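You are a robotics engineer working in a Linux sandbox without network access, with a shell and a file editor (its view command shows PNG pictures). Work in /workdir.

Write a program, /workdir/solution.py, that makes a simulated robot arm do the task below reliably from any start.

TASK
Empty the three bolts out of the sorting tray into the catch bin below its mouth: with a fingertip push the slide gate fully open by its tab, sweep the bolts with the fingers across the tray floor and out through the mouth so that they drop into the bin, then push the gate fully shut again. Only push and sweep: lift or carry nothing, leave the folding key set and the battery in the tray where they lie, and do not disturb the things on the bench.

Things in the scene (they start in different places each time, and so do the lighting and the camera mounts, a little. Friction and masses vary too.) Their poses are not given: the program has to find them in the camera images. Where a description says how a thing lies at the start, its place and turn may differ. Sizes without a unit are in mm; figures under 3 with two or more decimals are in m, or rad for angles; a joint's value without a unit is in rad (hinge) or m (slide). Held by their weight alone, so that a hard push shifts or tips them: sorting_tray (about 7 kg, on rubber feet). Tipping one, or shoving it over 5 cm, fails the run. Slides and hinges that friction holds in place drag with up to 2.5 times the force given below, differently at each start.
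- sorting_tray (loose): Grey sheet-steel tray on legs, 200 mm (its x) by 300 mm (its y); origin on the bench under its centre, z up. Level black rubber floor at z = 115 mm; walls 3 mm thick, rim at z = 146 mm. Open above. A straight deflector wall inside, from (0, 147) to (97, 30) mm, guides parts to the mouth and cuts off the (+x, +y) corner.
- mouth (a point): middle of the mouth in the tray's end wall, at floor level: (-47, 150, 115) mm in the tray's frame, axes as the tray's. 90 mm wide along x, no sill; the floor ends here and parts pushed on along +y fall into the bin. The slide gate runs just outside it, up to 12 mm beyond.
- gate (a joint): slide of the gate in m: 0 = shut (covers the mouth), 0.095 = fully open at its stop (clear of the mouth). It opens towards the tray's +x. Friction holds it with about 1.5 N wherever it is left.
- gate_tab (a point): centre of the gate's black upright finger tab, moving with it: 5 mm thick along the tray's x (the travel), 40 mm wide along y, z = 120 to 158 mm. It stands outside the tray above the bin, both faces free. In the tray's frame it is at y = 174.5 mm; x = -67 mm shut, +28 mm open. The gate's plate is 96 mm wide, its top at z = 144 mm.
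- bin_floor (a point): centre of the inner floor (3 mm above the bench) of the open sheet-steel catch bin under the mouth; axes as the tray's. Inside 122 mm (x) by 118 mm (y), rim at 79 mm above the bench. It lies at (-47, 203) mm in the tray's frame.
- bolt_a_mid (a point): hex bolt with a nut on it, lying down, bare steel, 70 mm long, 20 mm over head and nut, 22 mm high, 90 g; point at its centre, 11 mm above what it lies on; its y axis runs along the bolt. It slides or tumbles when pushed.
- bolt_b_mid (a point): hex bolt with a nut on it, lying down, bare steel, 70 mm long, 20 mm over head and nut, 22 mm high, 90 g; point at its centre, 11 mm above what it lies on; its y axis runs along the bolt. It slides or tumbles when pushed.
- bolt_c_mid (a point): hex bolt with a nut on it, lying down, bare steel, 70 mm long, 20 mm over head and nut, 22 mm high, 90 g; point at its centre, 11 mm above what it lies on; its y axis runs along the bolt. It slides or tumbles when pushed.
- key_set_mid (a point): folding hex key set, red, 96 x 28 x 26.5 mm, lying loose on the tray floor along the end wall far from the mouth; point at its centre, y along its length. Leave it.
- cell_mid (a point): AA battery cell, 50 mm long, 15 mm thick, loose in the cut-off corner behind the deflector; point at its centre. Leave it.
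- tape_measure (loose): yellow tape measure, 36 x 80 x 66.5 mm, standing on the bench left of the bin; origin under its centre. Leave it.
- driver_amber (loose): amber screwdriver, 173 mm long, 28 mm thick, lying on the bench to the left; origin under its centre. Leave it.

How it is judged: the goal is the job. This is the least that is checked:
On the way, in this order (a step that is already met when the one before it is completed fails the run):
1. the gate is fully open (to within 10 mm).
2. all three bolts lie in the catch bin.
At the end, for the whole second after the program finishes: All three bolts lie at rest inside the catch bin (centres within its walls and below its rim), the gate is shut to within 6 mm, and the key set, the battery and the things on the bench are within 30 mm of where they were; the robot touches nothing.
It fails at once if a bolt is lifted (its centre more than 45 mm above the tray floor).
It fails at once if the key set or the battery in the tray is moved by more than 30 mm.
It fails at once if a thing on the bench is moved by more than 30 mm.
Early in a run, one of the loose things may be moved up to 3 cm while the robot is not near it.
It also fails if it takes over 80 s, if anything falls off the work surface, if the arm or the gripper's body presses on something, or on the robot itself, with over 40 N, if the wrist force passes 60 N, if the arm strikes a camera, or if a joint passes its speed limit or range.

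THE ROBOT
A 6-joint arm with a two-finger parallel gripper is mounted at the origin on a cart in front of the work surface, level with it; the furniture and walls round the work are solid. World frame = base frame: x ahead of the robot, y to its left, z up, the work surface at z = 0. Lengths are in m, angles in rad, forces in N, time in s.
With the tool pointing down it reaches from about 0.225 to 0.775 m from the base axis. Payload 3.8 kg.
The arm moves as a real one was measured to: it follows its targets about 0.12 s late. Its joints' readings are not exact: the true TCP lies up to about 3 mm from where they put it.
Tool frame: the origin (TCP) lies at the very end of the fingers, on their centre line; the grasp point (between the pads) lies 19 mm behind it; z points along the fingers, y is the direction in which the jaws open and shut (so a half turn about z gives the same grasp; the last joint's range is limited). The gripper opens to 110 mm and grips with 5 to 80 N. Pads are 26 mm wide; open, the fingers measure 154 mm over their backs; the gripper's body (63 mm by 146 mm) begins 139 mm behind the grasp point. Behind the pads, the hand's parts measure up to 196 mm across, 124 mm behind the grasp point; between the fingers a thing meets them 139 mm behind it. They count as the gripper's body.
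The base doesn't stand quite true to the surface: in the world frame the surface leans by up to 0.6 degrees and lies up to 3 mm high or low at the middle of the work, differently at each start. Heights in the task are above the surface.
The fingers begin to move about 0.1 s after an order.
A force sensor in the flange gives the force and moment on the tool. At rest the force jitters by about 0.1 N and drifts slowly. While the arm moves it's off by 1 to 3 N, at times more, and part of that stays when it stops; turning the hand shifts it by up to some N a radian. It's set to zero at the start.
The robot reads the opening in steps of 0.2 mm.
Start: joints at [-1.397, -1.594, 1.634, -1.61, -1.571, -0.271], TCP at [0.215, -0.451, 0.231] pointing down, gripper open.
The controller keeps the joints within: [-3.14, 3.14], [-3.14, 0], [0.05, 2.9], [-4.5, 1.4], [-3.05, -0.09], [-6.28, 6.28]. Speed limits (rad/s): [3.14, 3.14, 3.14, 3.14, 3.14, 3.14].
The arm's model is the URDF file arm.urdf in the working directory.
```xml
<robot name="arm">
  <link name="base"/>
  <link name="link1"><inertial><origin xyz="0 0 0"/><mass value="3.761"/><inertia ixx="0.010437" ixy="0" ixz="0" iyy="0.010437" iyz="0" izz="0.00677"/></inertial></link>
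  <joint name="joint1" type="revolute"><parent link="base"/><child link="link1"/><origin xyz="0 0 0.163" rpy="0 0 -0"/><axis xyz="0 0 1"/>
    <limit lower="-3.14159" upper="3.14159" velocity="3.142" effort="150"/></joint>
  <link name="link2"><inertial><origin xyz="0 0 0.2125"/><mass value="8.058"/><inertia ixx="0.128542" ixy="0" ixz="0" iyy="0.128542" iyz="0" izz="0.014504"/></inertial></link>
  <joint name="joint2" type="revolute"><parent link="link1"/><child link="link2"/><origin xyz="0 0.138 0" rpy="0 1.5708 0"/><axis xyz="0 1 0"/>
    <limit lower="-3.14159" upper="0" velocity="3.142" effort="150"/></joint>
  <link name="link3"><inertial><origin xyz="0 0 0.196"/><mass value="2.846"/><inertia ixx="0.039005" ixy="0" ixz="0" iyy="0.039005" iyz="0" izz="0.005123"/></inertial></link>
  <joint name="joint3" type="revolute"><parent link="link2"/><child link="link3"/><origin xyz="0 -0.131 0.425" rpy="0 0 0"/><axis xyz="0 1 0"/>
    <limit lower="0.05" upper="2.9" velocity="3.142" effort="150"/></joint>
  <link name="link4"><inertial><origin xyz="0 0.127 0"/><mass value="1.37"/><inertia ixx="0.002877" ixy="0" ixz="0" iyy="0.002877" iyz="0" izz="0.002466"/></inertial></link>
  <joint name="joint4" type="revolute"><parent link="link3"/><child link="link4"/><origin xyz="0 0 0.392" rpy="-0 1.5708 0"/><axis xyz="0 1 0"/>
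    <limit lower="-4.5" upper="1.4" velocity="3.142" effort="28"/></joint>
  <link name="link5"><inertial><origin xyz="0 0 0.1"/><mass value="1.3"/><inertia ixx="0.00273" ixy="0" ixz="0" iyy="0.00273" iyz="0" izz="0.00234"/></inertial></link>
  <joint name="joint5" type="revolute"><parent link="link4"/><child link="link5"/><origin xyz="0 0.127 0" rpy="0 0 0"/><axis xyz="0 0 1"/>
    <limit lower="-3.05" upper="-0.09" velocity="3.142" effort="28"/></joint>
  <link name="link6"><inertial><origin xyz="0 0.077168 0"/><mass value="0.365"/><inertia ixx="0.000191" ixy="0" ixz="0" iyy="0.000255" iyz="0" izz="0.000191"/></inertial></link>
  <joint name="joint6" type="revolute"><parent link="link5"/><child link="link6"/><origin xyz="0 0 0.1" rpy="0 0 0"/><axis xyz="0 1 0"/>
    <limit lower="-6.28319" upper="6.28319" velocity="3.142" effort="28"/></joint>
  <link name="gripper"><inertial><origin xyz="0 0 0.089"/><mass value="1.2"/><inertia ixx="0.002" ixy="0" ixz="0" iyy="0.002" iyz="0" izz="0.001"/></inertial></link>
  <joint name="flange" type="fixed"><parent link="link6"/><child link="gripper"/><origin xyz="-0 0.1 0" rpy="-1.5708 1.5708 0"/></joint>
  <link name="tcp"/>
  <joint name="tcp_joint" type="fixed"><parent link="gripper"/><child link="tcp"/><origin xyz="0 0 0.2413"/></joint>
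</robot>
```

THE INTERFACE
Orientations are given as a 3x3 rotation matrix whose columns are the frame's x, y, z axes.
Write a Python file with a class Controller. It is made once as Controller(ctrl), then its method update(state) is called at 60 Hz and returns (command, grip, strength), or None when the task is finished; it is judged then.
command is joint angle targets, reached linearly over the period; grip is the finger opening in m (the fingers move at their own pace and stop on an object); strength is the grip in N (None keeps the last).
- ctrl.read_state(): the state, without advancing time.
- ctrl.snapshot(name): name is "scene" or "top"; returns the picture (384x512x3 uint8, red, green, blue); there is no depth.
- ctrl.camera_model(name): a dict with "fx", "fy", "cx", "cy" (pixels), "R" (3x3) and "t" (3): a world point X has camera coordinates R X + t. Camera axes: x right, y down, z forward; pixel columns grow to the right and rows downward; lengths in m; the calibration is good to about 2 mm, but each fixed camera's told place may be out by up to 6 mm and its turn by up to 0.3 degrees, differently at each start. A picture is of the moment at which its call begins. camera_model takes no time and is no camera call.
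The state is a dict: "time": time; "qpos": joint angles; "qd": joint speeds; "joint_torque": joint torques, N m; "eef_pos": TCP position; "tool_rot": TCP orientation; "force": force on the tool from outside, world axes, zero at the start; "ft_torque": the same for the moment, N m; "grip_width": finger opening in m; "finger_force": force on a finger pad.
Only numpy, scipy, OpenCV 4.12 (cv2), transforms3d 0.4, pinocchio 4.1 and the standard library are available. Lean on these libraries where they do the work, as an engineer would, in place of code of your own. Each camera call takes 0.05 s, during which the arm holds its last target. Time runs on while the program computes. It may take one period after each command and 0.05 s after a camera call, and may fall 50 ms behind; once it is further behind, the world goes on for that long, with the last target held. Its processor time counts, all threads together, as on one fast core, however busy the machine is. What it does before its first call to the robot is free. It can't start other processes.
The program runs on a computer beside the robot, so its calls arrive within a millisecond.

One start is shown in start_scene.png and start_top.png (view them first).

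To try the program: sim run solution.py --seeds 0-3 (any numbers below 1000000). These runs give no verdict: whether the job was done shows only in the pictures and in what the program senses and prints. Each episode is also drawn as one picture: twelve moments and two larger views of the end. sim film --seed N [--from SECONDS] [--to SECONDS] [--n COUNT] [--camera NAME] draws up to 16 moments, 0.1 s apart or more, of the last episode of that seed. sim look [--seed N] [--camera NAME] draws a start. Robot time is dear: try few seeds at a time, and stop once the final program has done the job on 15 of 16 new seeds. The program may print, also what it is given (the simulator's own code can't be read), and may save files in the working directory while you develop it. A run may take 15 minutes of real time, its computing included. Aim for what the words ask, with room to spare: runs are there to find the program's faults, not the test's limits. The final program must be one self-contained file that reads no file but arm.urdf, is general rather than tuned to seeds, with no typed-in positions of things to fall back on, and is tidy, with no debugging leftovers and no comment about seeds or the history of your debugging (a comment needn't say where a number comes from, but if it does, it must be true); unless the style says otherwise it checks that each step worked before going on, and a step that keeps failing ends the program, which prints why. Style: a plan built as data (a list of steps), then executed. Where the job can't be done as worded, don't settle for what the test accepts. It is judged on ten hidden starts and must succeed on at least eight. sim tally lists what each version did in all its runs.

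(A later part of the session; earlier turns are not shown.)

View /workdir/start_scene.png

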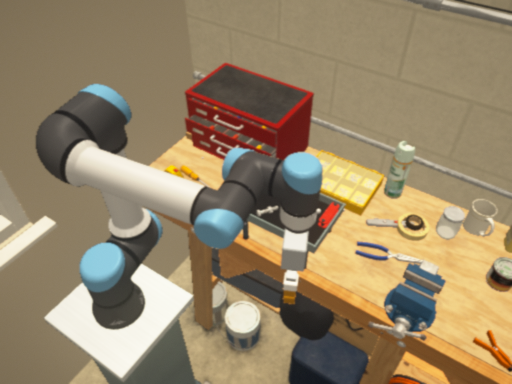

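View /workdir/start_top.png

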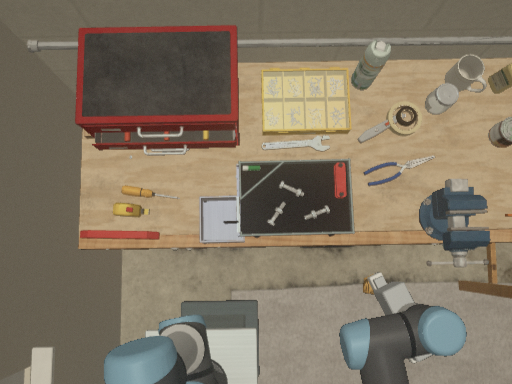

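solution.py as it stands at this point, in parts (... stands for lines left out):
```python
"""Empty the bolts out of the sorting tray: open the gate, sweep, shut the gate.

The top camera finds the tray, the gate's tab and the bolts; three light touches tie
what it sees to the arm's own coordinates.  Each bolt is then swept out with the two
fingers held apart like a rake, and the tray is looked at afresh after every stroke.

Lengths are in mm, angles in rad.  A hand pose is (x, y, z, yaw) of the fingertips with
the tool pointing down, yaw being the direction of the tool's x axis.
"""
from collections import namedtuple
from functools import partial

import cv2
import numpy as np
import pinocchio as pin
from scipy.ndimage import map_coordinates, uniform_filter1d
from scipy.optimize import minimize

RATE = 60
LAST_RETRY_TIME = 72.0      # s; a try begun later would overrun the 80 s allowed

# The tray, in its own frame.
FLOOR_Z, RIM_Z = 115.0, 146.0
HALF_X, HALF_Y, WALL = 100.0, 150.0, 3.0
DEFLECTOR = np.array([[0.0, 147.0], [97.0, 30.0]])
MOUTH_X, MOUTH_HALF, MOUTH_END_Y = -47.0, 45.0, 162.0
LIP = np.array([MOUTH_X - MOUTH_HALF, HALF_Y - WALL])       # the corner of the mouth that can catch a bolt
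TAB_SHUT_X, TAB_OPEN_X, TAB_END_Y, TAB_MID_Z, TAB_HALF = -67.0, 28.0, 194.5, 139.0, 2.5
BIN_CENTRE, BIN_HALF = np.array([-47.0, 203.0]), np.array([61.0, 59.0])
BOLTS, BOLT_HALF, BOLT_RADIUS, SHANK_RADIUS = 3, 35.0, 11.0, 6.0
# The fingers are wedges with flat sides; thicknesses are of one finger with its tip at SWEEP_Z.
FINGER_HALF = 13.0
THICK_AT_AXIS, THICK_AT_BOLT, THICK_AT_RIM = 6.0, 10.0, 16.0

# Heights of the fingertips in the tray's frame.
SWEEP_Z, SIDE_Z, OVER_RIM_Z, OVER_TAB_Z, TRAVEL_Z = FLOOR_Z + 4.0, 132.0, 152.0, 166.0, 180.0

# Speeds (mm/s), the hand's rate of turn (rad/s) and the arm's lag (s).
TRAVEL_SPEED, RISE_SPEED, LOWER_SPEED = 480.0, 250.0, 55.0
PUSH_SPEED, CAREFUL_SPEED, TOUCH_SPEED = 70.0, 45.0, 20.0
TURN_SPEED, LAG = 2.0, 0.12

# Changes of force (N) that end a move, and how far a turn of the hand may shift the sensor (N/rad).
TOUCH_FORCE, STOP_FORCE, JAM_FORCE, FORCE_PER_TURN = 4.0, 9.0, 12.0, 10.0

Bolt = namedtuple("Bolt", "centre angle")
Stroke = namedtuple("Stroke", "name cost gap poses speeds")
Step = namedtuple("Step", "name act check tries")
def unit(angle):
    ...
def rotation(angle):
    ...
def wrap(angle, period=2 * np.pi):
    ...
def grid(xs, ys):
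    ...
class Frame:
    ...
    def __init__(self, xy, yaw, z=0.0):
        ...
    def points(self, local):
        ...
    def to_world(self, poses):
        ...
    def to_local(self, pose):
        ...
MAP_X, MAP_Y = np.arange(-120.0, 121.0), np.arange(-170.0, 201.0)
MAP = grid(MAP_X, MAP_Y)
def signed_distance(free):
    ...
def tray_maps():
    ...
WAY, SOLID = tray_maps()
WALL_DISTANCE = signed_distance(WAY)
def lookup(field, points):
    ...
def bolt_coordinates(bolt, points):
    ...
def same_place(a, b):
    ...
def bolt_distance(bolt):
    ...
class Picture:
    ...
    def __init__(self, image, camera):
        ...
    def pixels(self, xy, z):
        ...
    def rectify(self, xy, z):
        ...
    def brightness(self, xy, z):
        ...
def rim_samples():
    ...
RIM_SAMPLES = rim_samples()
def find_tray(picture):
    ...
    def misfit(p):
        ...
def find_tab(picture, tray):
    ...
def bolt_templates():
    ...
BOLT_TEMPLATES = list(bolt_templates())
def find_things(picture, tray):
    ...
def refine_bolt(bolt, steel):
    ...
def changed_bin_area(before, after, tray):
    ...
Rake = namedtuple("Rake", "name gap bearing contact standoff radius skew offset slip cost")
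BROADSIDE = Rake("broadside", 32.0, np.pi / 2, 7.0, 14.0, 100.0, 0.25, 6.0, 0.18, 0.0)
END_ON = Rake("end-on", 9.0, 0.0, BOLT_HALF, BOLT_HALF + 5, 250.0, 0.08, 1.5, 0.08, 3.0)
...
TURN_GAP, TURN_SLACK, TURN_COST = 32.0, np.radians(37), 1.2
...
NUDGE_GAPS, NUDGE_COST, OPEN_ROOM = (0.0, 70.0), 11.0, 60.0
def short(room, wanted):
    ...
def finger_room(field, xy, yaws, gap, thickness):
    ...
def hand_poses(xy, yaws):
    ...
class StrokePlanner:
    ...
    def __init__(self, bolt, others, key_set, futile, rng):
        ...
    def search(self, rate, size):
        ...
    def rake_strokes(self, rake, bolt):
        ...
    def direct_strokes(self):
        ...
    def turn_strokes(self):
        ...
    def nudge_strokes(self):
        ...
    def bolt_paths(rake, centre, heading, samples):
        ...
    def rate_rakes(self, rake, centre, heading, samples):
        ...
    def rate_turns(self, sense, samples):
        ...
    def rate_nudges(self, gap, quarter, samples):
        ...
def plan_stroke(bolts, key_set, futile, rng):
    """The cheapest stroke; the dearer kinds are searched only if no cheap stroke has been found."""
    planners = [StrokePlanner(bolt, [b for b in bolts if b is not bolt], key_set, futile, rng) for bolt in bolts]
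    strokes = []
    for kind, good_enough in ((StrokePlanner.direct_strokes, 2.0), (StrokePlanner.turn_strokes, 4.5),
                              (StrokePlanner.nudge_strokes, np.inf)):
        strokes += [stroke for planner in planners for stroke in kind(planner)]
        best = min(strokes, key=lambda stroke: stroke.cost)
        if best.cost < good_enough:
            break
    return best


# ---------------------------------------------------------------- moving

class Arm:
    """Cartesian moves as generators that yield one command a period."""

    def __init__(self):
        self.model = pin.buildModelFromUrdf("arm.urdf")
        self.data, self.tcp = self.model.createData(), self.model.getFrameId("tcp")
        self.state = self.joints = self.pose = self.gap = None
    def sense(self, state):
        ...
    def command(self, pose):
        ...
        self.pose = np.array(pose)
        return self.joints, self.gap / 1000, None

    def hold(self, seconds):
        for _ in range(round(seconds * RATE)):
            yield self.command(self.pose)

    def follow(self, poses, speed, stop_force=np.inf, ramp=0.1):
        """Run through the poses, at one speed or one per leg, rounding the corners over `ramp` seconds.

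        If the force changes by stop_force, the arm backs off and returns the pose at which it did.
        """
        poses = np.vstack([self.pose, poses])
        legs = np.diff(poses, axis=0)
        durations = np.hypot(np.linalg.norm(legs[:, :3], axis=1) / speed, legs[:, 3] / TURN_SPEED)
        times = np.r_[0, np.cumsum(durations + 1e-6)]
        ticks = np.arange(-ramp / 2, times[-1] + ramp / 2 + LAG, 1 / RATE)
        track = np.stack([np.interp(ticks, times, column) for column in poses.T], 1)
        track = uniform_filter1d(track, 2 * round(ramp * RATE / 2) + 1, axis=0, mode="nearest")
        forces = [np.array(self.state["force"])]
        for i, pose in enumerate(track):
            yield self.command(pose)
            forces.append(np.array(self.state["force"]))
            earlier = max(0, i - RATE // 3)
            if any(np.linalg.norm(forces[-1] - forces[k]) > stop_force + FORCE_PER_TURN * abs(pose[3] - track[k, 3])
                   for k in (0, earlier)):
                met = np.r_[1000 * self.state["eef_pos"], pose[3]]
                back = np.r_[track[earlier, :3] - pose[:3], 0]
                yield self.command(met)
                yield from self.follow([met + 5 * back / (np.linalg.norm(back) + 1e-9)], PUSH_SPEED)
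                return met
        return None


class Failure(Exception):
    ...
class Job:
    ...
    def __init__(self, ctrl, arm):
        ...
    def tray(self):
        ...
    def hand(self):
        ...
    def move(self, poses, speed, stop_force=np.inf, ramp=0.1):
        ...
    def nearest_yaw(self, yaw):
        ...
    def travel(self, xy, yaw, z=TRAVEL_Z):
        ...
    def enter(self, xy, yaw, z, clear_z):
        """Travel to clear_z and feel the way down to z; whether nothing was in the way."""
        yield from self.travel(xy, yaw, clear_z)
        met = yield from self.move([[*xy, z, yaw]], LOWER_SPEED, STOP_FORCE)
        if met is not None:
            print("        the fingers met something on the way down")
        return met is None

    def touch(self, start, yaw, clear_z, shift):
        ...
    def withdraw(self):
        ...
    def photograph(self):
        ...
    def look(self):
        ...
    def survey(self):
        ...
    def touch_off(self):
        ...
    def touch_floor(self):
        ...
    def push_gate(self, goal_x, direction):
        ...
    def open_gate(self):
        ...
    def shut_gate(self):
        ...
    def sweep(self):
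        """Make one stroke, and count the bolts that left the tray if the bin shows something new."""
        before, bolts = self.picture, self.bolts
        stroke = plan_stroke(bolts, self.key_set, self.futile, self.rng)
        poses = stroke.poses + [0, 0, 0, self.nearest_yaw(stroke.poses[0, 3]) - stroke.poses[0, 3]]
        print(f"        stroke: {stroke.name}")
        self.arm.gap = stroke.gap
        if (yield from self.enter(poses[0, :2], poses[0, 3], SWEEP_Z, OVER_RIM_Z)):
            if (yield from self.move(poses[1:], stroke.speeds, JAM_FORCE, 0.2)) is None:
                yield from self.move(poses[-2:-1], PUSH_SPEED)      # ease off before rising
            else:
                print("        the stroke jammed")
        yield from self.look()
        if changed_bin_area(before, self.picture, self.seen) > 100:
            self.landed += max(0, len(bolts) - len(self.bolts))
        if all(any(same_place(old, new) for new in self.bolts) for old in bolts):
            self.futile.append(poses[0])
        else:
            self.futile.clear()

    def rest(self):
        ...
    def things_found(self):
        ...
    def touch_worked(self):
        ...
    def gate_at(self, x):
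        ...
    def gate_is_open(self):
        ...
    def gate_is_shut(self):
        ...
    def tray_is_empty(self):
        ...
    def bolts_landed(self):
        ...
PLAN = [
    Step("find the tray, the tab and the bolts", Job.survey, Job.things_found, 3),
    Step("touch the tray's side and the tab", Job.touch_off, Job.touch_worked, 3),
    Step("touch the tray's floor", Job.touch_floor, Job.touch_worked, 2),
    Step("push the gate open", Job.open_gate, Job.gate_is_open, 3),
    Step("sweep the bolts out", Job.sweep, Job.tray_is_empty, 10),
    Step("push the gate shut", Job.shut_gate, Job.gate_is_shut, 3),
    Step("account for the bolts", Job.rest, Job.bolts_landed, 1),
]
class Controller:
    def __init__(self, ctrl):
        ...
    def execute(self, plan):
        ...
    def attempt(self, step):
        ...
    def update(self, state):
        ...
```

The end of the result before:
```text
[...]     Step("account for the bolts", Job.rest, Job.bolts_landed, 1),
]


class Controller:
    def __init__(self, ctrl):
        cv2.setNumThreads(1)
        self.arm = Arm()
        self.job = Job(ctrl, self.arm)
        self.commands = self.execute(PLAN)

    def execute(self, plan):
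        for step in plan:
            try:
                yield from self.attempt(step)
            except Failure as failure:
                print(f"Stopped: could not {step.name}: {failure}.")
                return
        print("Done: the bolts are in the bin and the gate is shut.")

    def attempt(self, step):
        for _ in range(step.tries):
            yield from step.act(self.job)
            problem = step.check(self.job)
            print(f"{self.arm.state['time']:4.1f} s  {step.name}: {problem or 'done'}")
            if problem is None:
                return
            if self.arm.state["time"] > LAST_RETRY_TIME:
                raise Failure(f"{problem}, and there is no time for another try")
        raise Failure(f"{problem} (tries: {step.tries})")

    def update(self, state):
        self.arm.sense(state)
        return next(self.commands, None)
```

```bash
cd /workdir; python - <<'E'
s=open('solution.py').read()
def rep(a,b):
    global s
    assert a in s,a
    s=s.replace(a,b)
rep('''    def follow(self''','''    def await_fingers(self):
        for _ in range(RATE):
            if abs(1000 * self.state["grip_width"] - self.gap) < 2:
                return
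            yield self.command(self.pose)
        raise Failure("the fingers do not reach their opening")

    def follow(self''')
rep('''        yield from self.travel(xy, yaw, clear_z)
''','''        yield from self.travel(xy, yaw, clear_z)
        yield from self.arm.await_fingers()
''')
rep('''        poses = stroke.poses + [0, 0, 0, self.nearest_yaw(stroke.poses[0, 3]) - stroke.poses[0, 3]]
''','''        poses = stroke.poses + [0, 0, 0, self.nearest_yaw(stroke.poses[0, 3]) - stroke.poses[0, 3]]
        last_wrist_angle = self.arm.joints[5] - (poses[-1, 3] - self.hand[3])
        if abs(last_wrist_angle) > WRIST_RANGE:
            poses[:, 3] += np.sign(last_wrist_angle) * np.pi
''')
rep('''# Speeds (mm/s), the hand's rate of turn (rad/s) and the arm's lag (s).''','''# Speeds (mm/s), the hand's rate of turn (rad/s), the arm's lag (s), and how far the last joint may wind.''')
rep("TURN_SPEED, LAG = 2.0, 0.12","TURN_SPEED, LAG, WRIST_RANGE = 2.0, 0.12, 5.0")
rep("a try begun later would overrun","a try begun later could overrun")
rep('''what it sees to the arm's own coordinates.  Each bolt is then swept out with the two
fingers held apart like a rake, and the tray is looked at afresh after every stroke.
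''','''what it sees to the arm's own coordinates.  Each bolt is pushed round to face the mouth if
need be, then swept out with the two fingers held apart like a rake.  The tray is looked at
afresh after every stroke.  PLAN, at the end of the file, lists the steps and their checks.
''')
rep('''    """Cartesian moves as generators''','''    """Cartesian moves as generators''')
rep('''the arm backs off and returns the pose at which it did.''','''the arm backs off and returns the pose where that happened.''')
open('solution.py','w').write(s)
E
cat > ends.py <<'E'
import sys,glob,cv2,numpy as np,os
o=[]
for s in sys.argv[1:]:
    a=cv2.imread(max(glob.glob('pics/film_*_%s.png'%s),key=os.path.getmtime))
    t=cv2.resize(a[820:1000,110:530],None,fx=2,fy=2,interpolation=cv2.INTER_CUBIC);cv2.putText(t,s,(5,25),0,.8,(0,0,0),2);o.append(t)
cv2.imwrite('z.png',np.vstack([np.hstack(o[i:i+2]) for i in range(0,len(o),2)]))
E
cat > f.sh <<'E'
sim run solution.py --seeds $1 > run_$1.txt
grep -v "printed\|drawn\|: done$\|still holds" run_$1.txt | sed 's/peaks.*limit)://' | tr -s ' ' | tr '\n' '|' | sed 's/|seed/\nseed/g; s/ stroke://g'; echo
E
bash f.sh 100-103; python ends.py 100 101 102 103
```

View /workdir/z.png

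```text
seed 100: ran (61.24 s, 1.51 s of it while the program computed)| {'wrist_N': 13.29, 'joint_speed': 0.7}| turn| broadside| turn| broadside| turn| broadside| Done: the bolts are in the bin and the gate is shut.
seed 101: ran (67.57 s, 2.07 s of it while the program computed)| {'wrist_N': 12.68, 'joint_speed': 0.71}| turn| broadside| turn| broadside| turn| broadside| nudge| Done: the bolts are in the bin and the gate is shut.
seed 102: ran (57.07 s, 1.33 s of it while the program computed)| {'wrist_N': 13.3, 'joint_speed': 0.71}| broadside| turn| broadside| turn| broadside| Done: the bolts are in the bin and the gate is shut.
seed 103: ran (57.78 s, 1.52 s of it while the program computed)| {'wrist_N': 11.16, 'joint_speed': 0.71}| turn| broadside| broadside| turn| broadside| Done: the bolts are in the bin and the gate is shut.|4 run|
```

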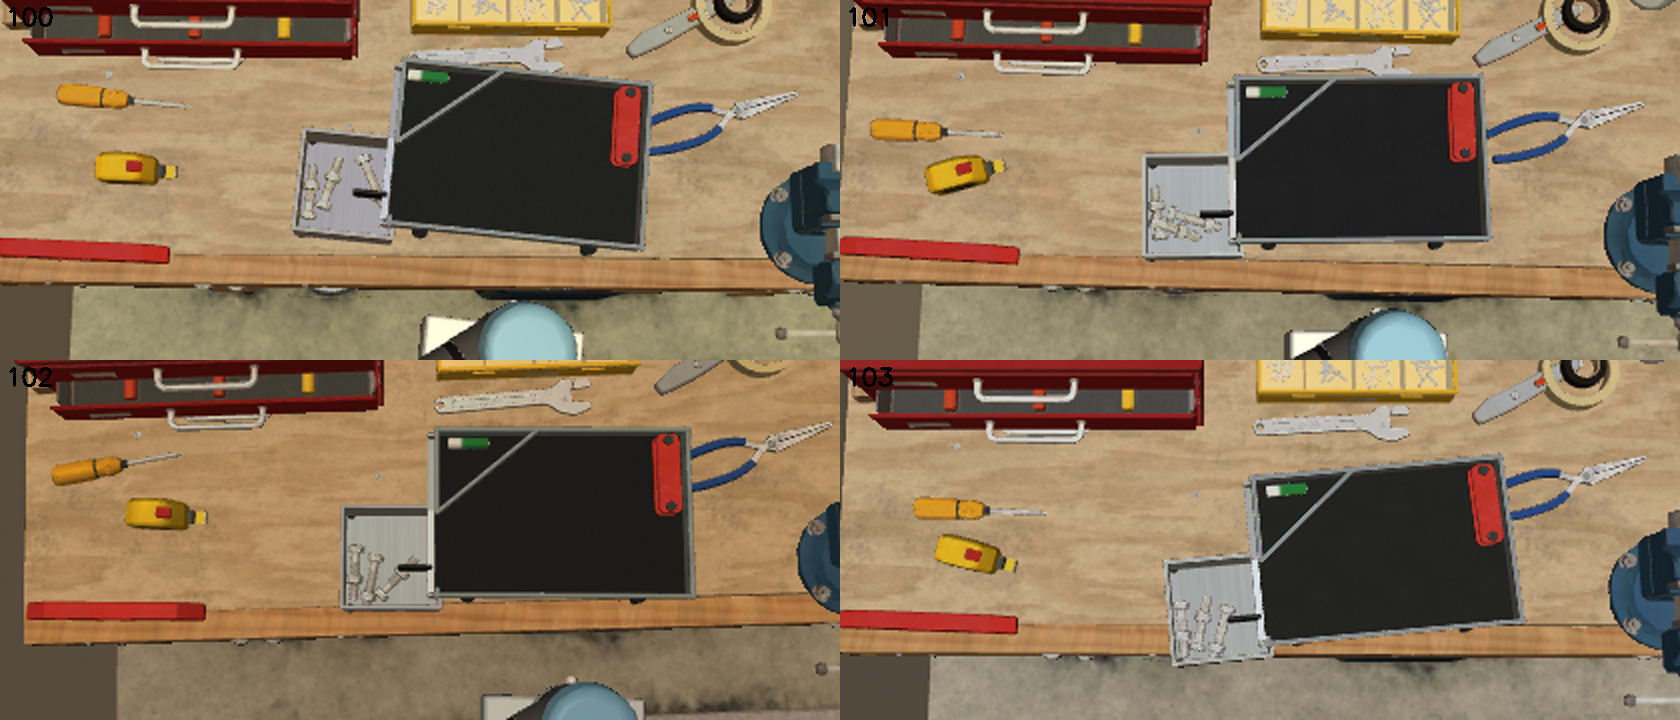

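```bash
cd /workdir; bash f.sh 104-109; python ends.py 104 105 106 107 108 109
```

View /workdir/z.png

```text
seed 104: ran (52.18 s, 1.05 s of it while the program computed)| {'wrist_N': 13.56, 'joint_speed': 0.71}| broadside| broadside| turn| broadside| Done: the bolts are in the bin and the gate is shut.
seed 105: ran (61.54 s, 1.49 s of it while the program computed)| {'wrist_N': 13.63, 'joint_speed': 0.72}| turn| broadside| turn| broadside| turn| broadside| Done: the bolts are in the bin and the gate is shut.
seed 106: ran (55.9 s, 1.3 s of it while the program computed)| {'wrist_N': 13.12, 'joint_speed': 0.71}| turn| broadside| broadside| broadside| end-on| Done: the bolts are in the bin and the gate is shut.
seed 107: ran (57.91 s, 1.34 s of it while the program computed)| {'wrist_N': 12.29, 'joint_speed': 0.71}| broadside| turn| broadside| turn| broadside| Done: the bolts are in the bin and the gate is shut.
seed 108: ran (57.17 s, 1.3 s of it while the program computed)| {'wrist_N': 13.83, 'joint_speed': 0.71}| turn| broadside| broadside| turn| broadside| Done: the bolts are in the bin and the gate is shut.
seed 109: ran (55.58 s, 1.44 s of it while the program computed)| {'wrist_N': 12.84, 'joint_speed': 0.7}| turn| broadside| broadside| turn| broadside| Done: the bolts are in the bin and the gate is shut.|6 run|
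```

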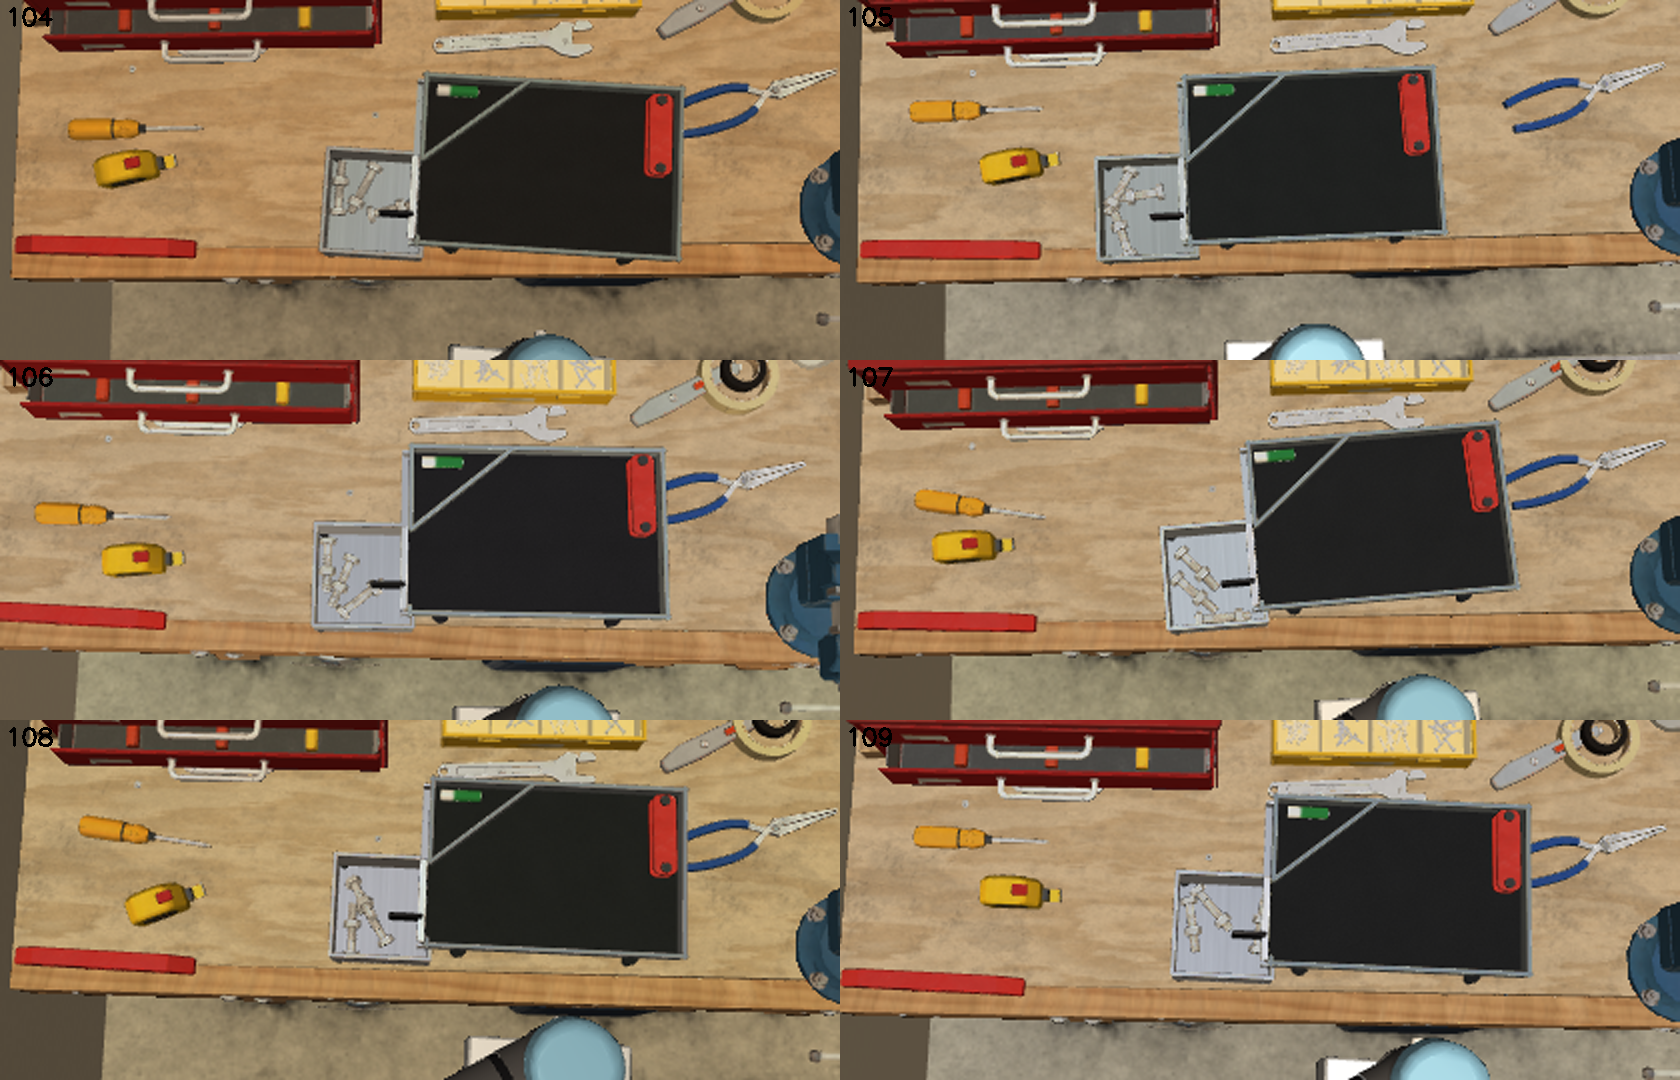

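```bash
cd /workdir; bash f.sh 110-115; python ends.py 110 111 112 113 114 115; sim tally; grep -h -A22 "seed 101: \|seed 106: " run_*.txt | grep "seed\|sweep\|stroke"
```

View /workdir/z.png

```text
seed 110: ran (58.04 s, 1.32 s of it while the program computed)| {'wrist_N': 11.79, 'joint_speed': 0.72}| turn| broadside| broadside| turn| broadside| Done: the bolts are in the bin and the gate is shut.
seed 111: ran (57.06 s, 1.43 s of it while the program computed)| {'wrist_N': 12.21, 'joint_speed': 0.71}| broadside| turn| broadside| turn| broadside| Done: the bolts are in the bin and the gate is shut.
seed 112: ran (62.44 s, 1.76 s of it while the program computed)| {'wrist_N': 12.92, 'joint_speed': 0.71}| turn| broadside| turn| broadside| turn| broadside| Done: the bolts are in the bin and the gate is shut.
seed 113: ran (55.99 s, 1.48 s of it while the program computed)| {'wrist_N': 13.2, 'joint_speed': 0.71}| turn| broadside| broadside| turn| broadside| Done: the bolts are in the bin and the gate is shut.
seed 114: ran (51.48 s, 1.01 s of it while the program computed)| {'wrist_N': 11.74, 'joint_speed': 0.69}| broadside| broadside| turn| broadside| Done: the bolts are in the bin and the gate is shut.
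seed 115: ran (65.28 s, 1.47 s of it while the program computed)| {'wrist_N': 12.34, 'joint_speed': 0.72}| turn| broadside| turn| broadside| turn| broadside| Done: the bolts are in the bin and the gate is shut.|6 run|
version 1, probe.py: 6 runs, on seeds 0-5; peak wrist force 0 N, highest fall 0 mm
version 2, probe2.py: 1 runs, on seeds 0; peak wrist force 1 N, highest fall 0 mm
version 3, dev.py: 1 runs, on seeds 0; peak wrist force 27 N, highest fall 0 mm
version 4, dev.py: 1 runs, on seeds 0; peak wrist force 11 N, highest fall 118 mm
version 5, dev.py: 4 runs, on seeds 2-5; peak wrist force 17 N, highest fall 104 mm
version 6, dev.py: 3 runs, on seeds 2,5-6; peak wrist force 14 N, highest fall 113 mm
version 7, dev.py: 4 runs, on seeds 6-9; peak wrist force 14 N, highest fall 110 mm
version 8, dev.py: 1 runs, on seeds 8; peak wrist force 17 N, highest fall 106 mm
version 9, dev.py: 1 runs, on seeds 10; peak wrist force 16 N, highest fall 64 mm
version 10, solution.py as it stands: 16 runs, on seeds 100-115; peak wrist force 14 N, highest fall 128 mm
seed 101: ran (67.57 s, 2.07 s of it while the program computed)
            stroke: turn
    23.1 s  sweep the bolts out: the tray still holds 3 of the bolts
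            stroke: broadside
    29.6 s  sweep the bolts out: the tray still holds 2 of the bolts
            stroke: turn
    34.4 s  sweep the bolts out: the tray still holds 2 of the bolts
            stroke: broadside
    42.0 s  sweep the bolts out: the tray still holds 1 of the bolts
            stroke: turn
    47.6 s  sweep the bolts out: the tray still holds 1 of the bolts
            stroke: broadside
    55.1 s  sweep the bolts out: the tray still holds 1 of the bolts
            stroke: nudge
    60.6 s  sweep the bolts out: done
seed 106: ran (55.9 s, 1.3 s of it while the program computed)
            stroke: turn
    22.8 s  sweep the bolts out: the tray still holds 3 of the bolts
            stroke: broadside
    29.1 s  sweep the bolts out: the tray still holds 2 of the bolts
            stroke: broadside
    36.9 s  sweep the bolts out: the tray still holds 1 of the bolts
            stroke: broadside
    44.4 s  sweep the bolts out: the tray still holds 1 of the bolts
            stroke: end-on
    48.7 s  sweep the bolts out: done
seed 107: ran (57.91 s, 1.34 s of it while the program computed)
```

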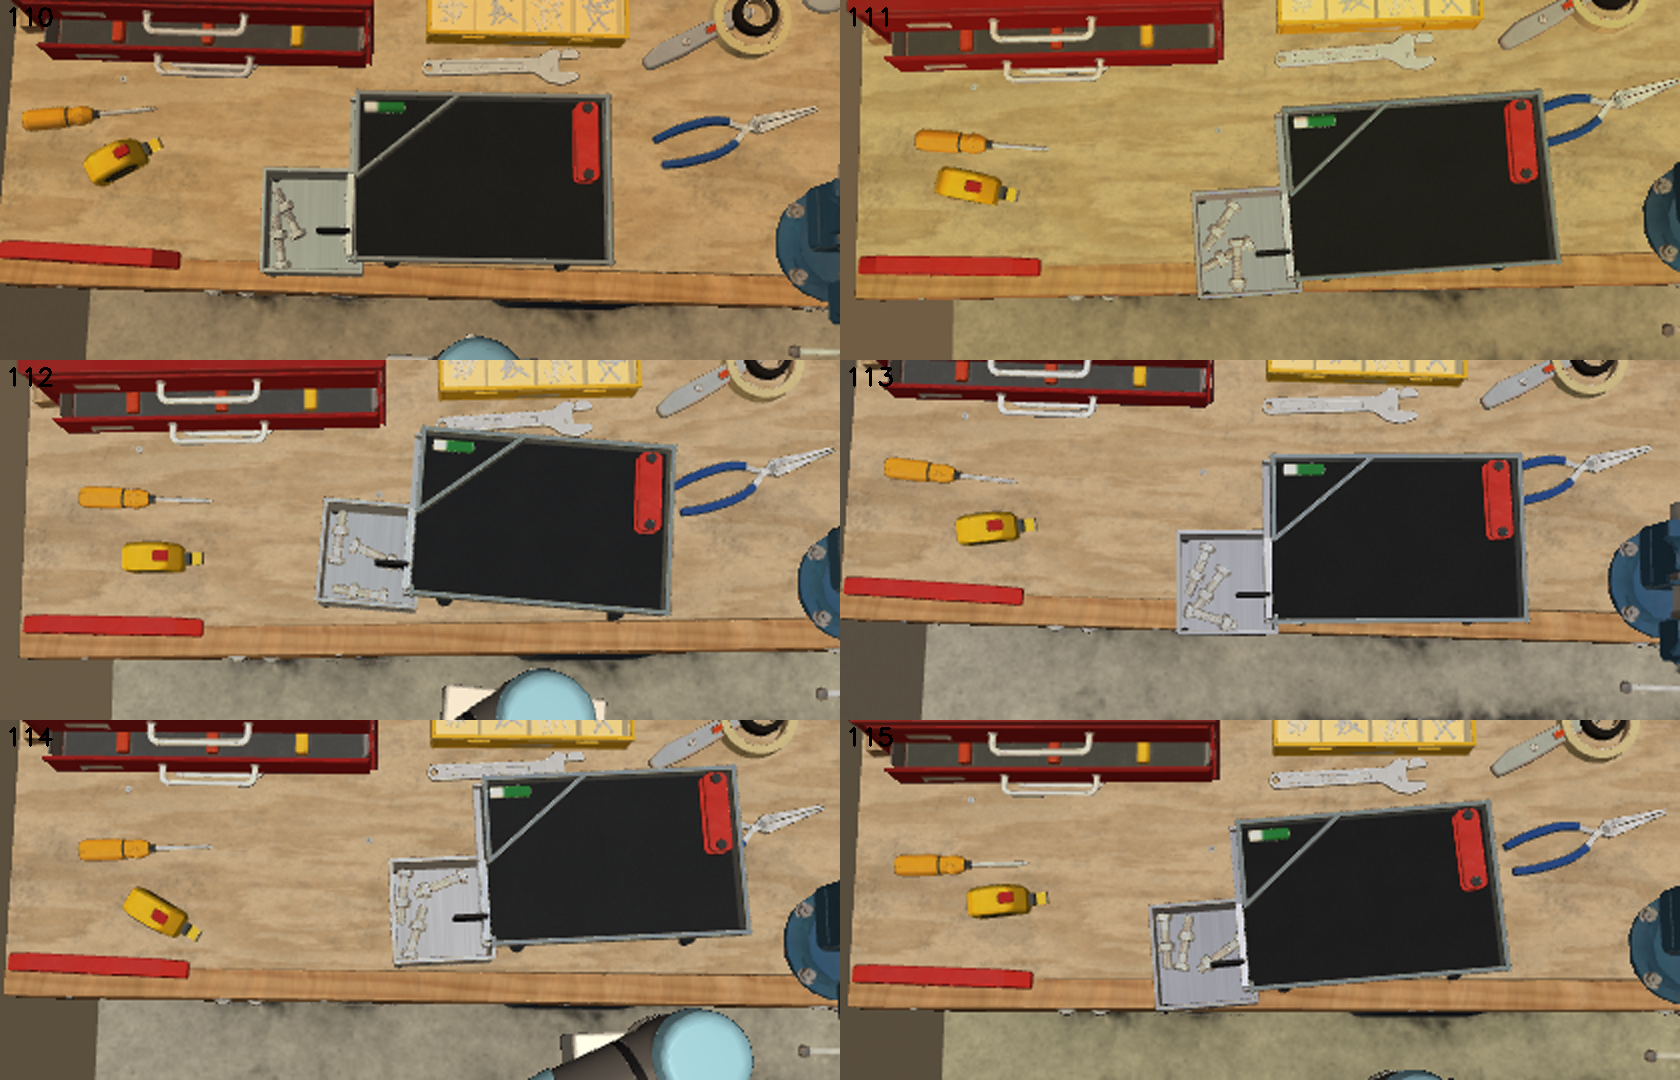

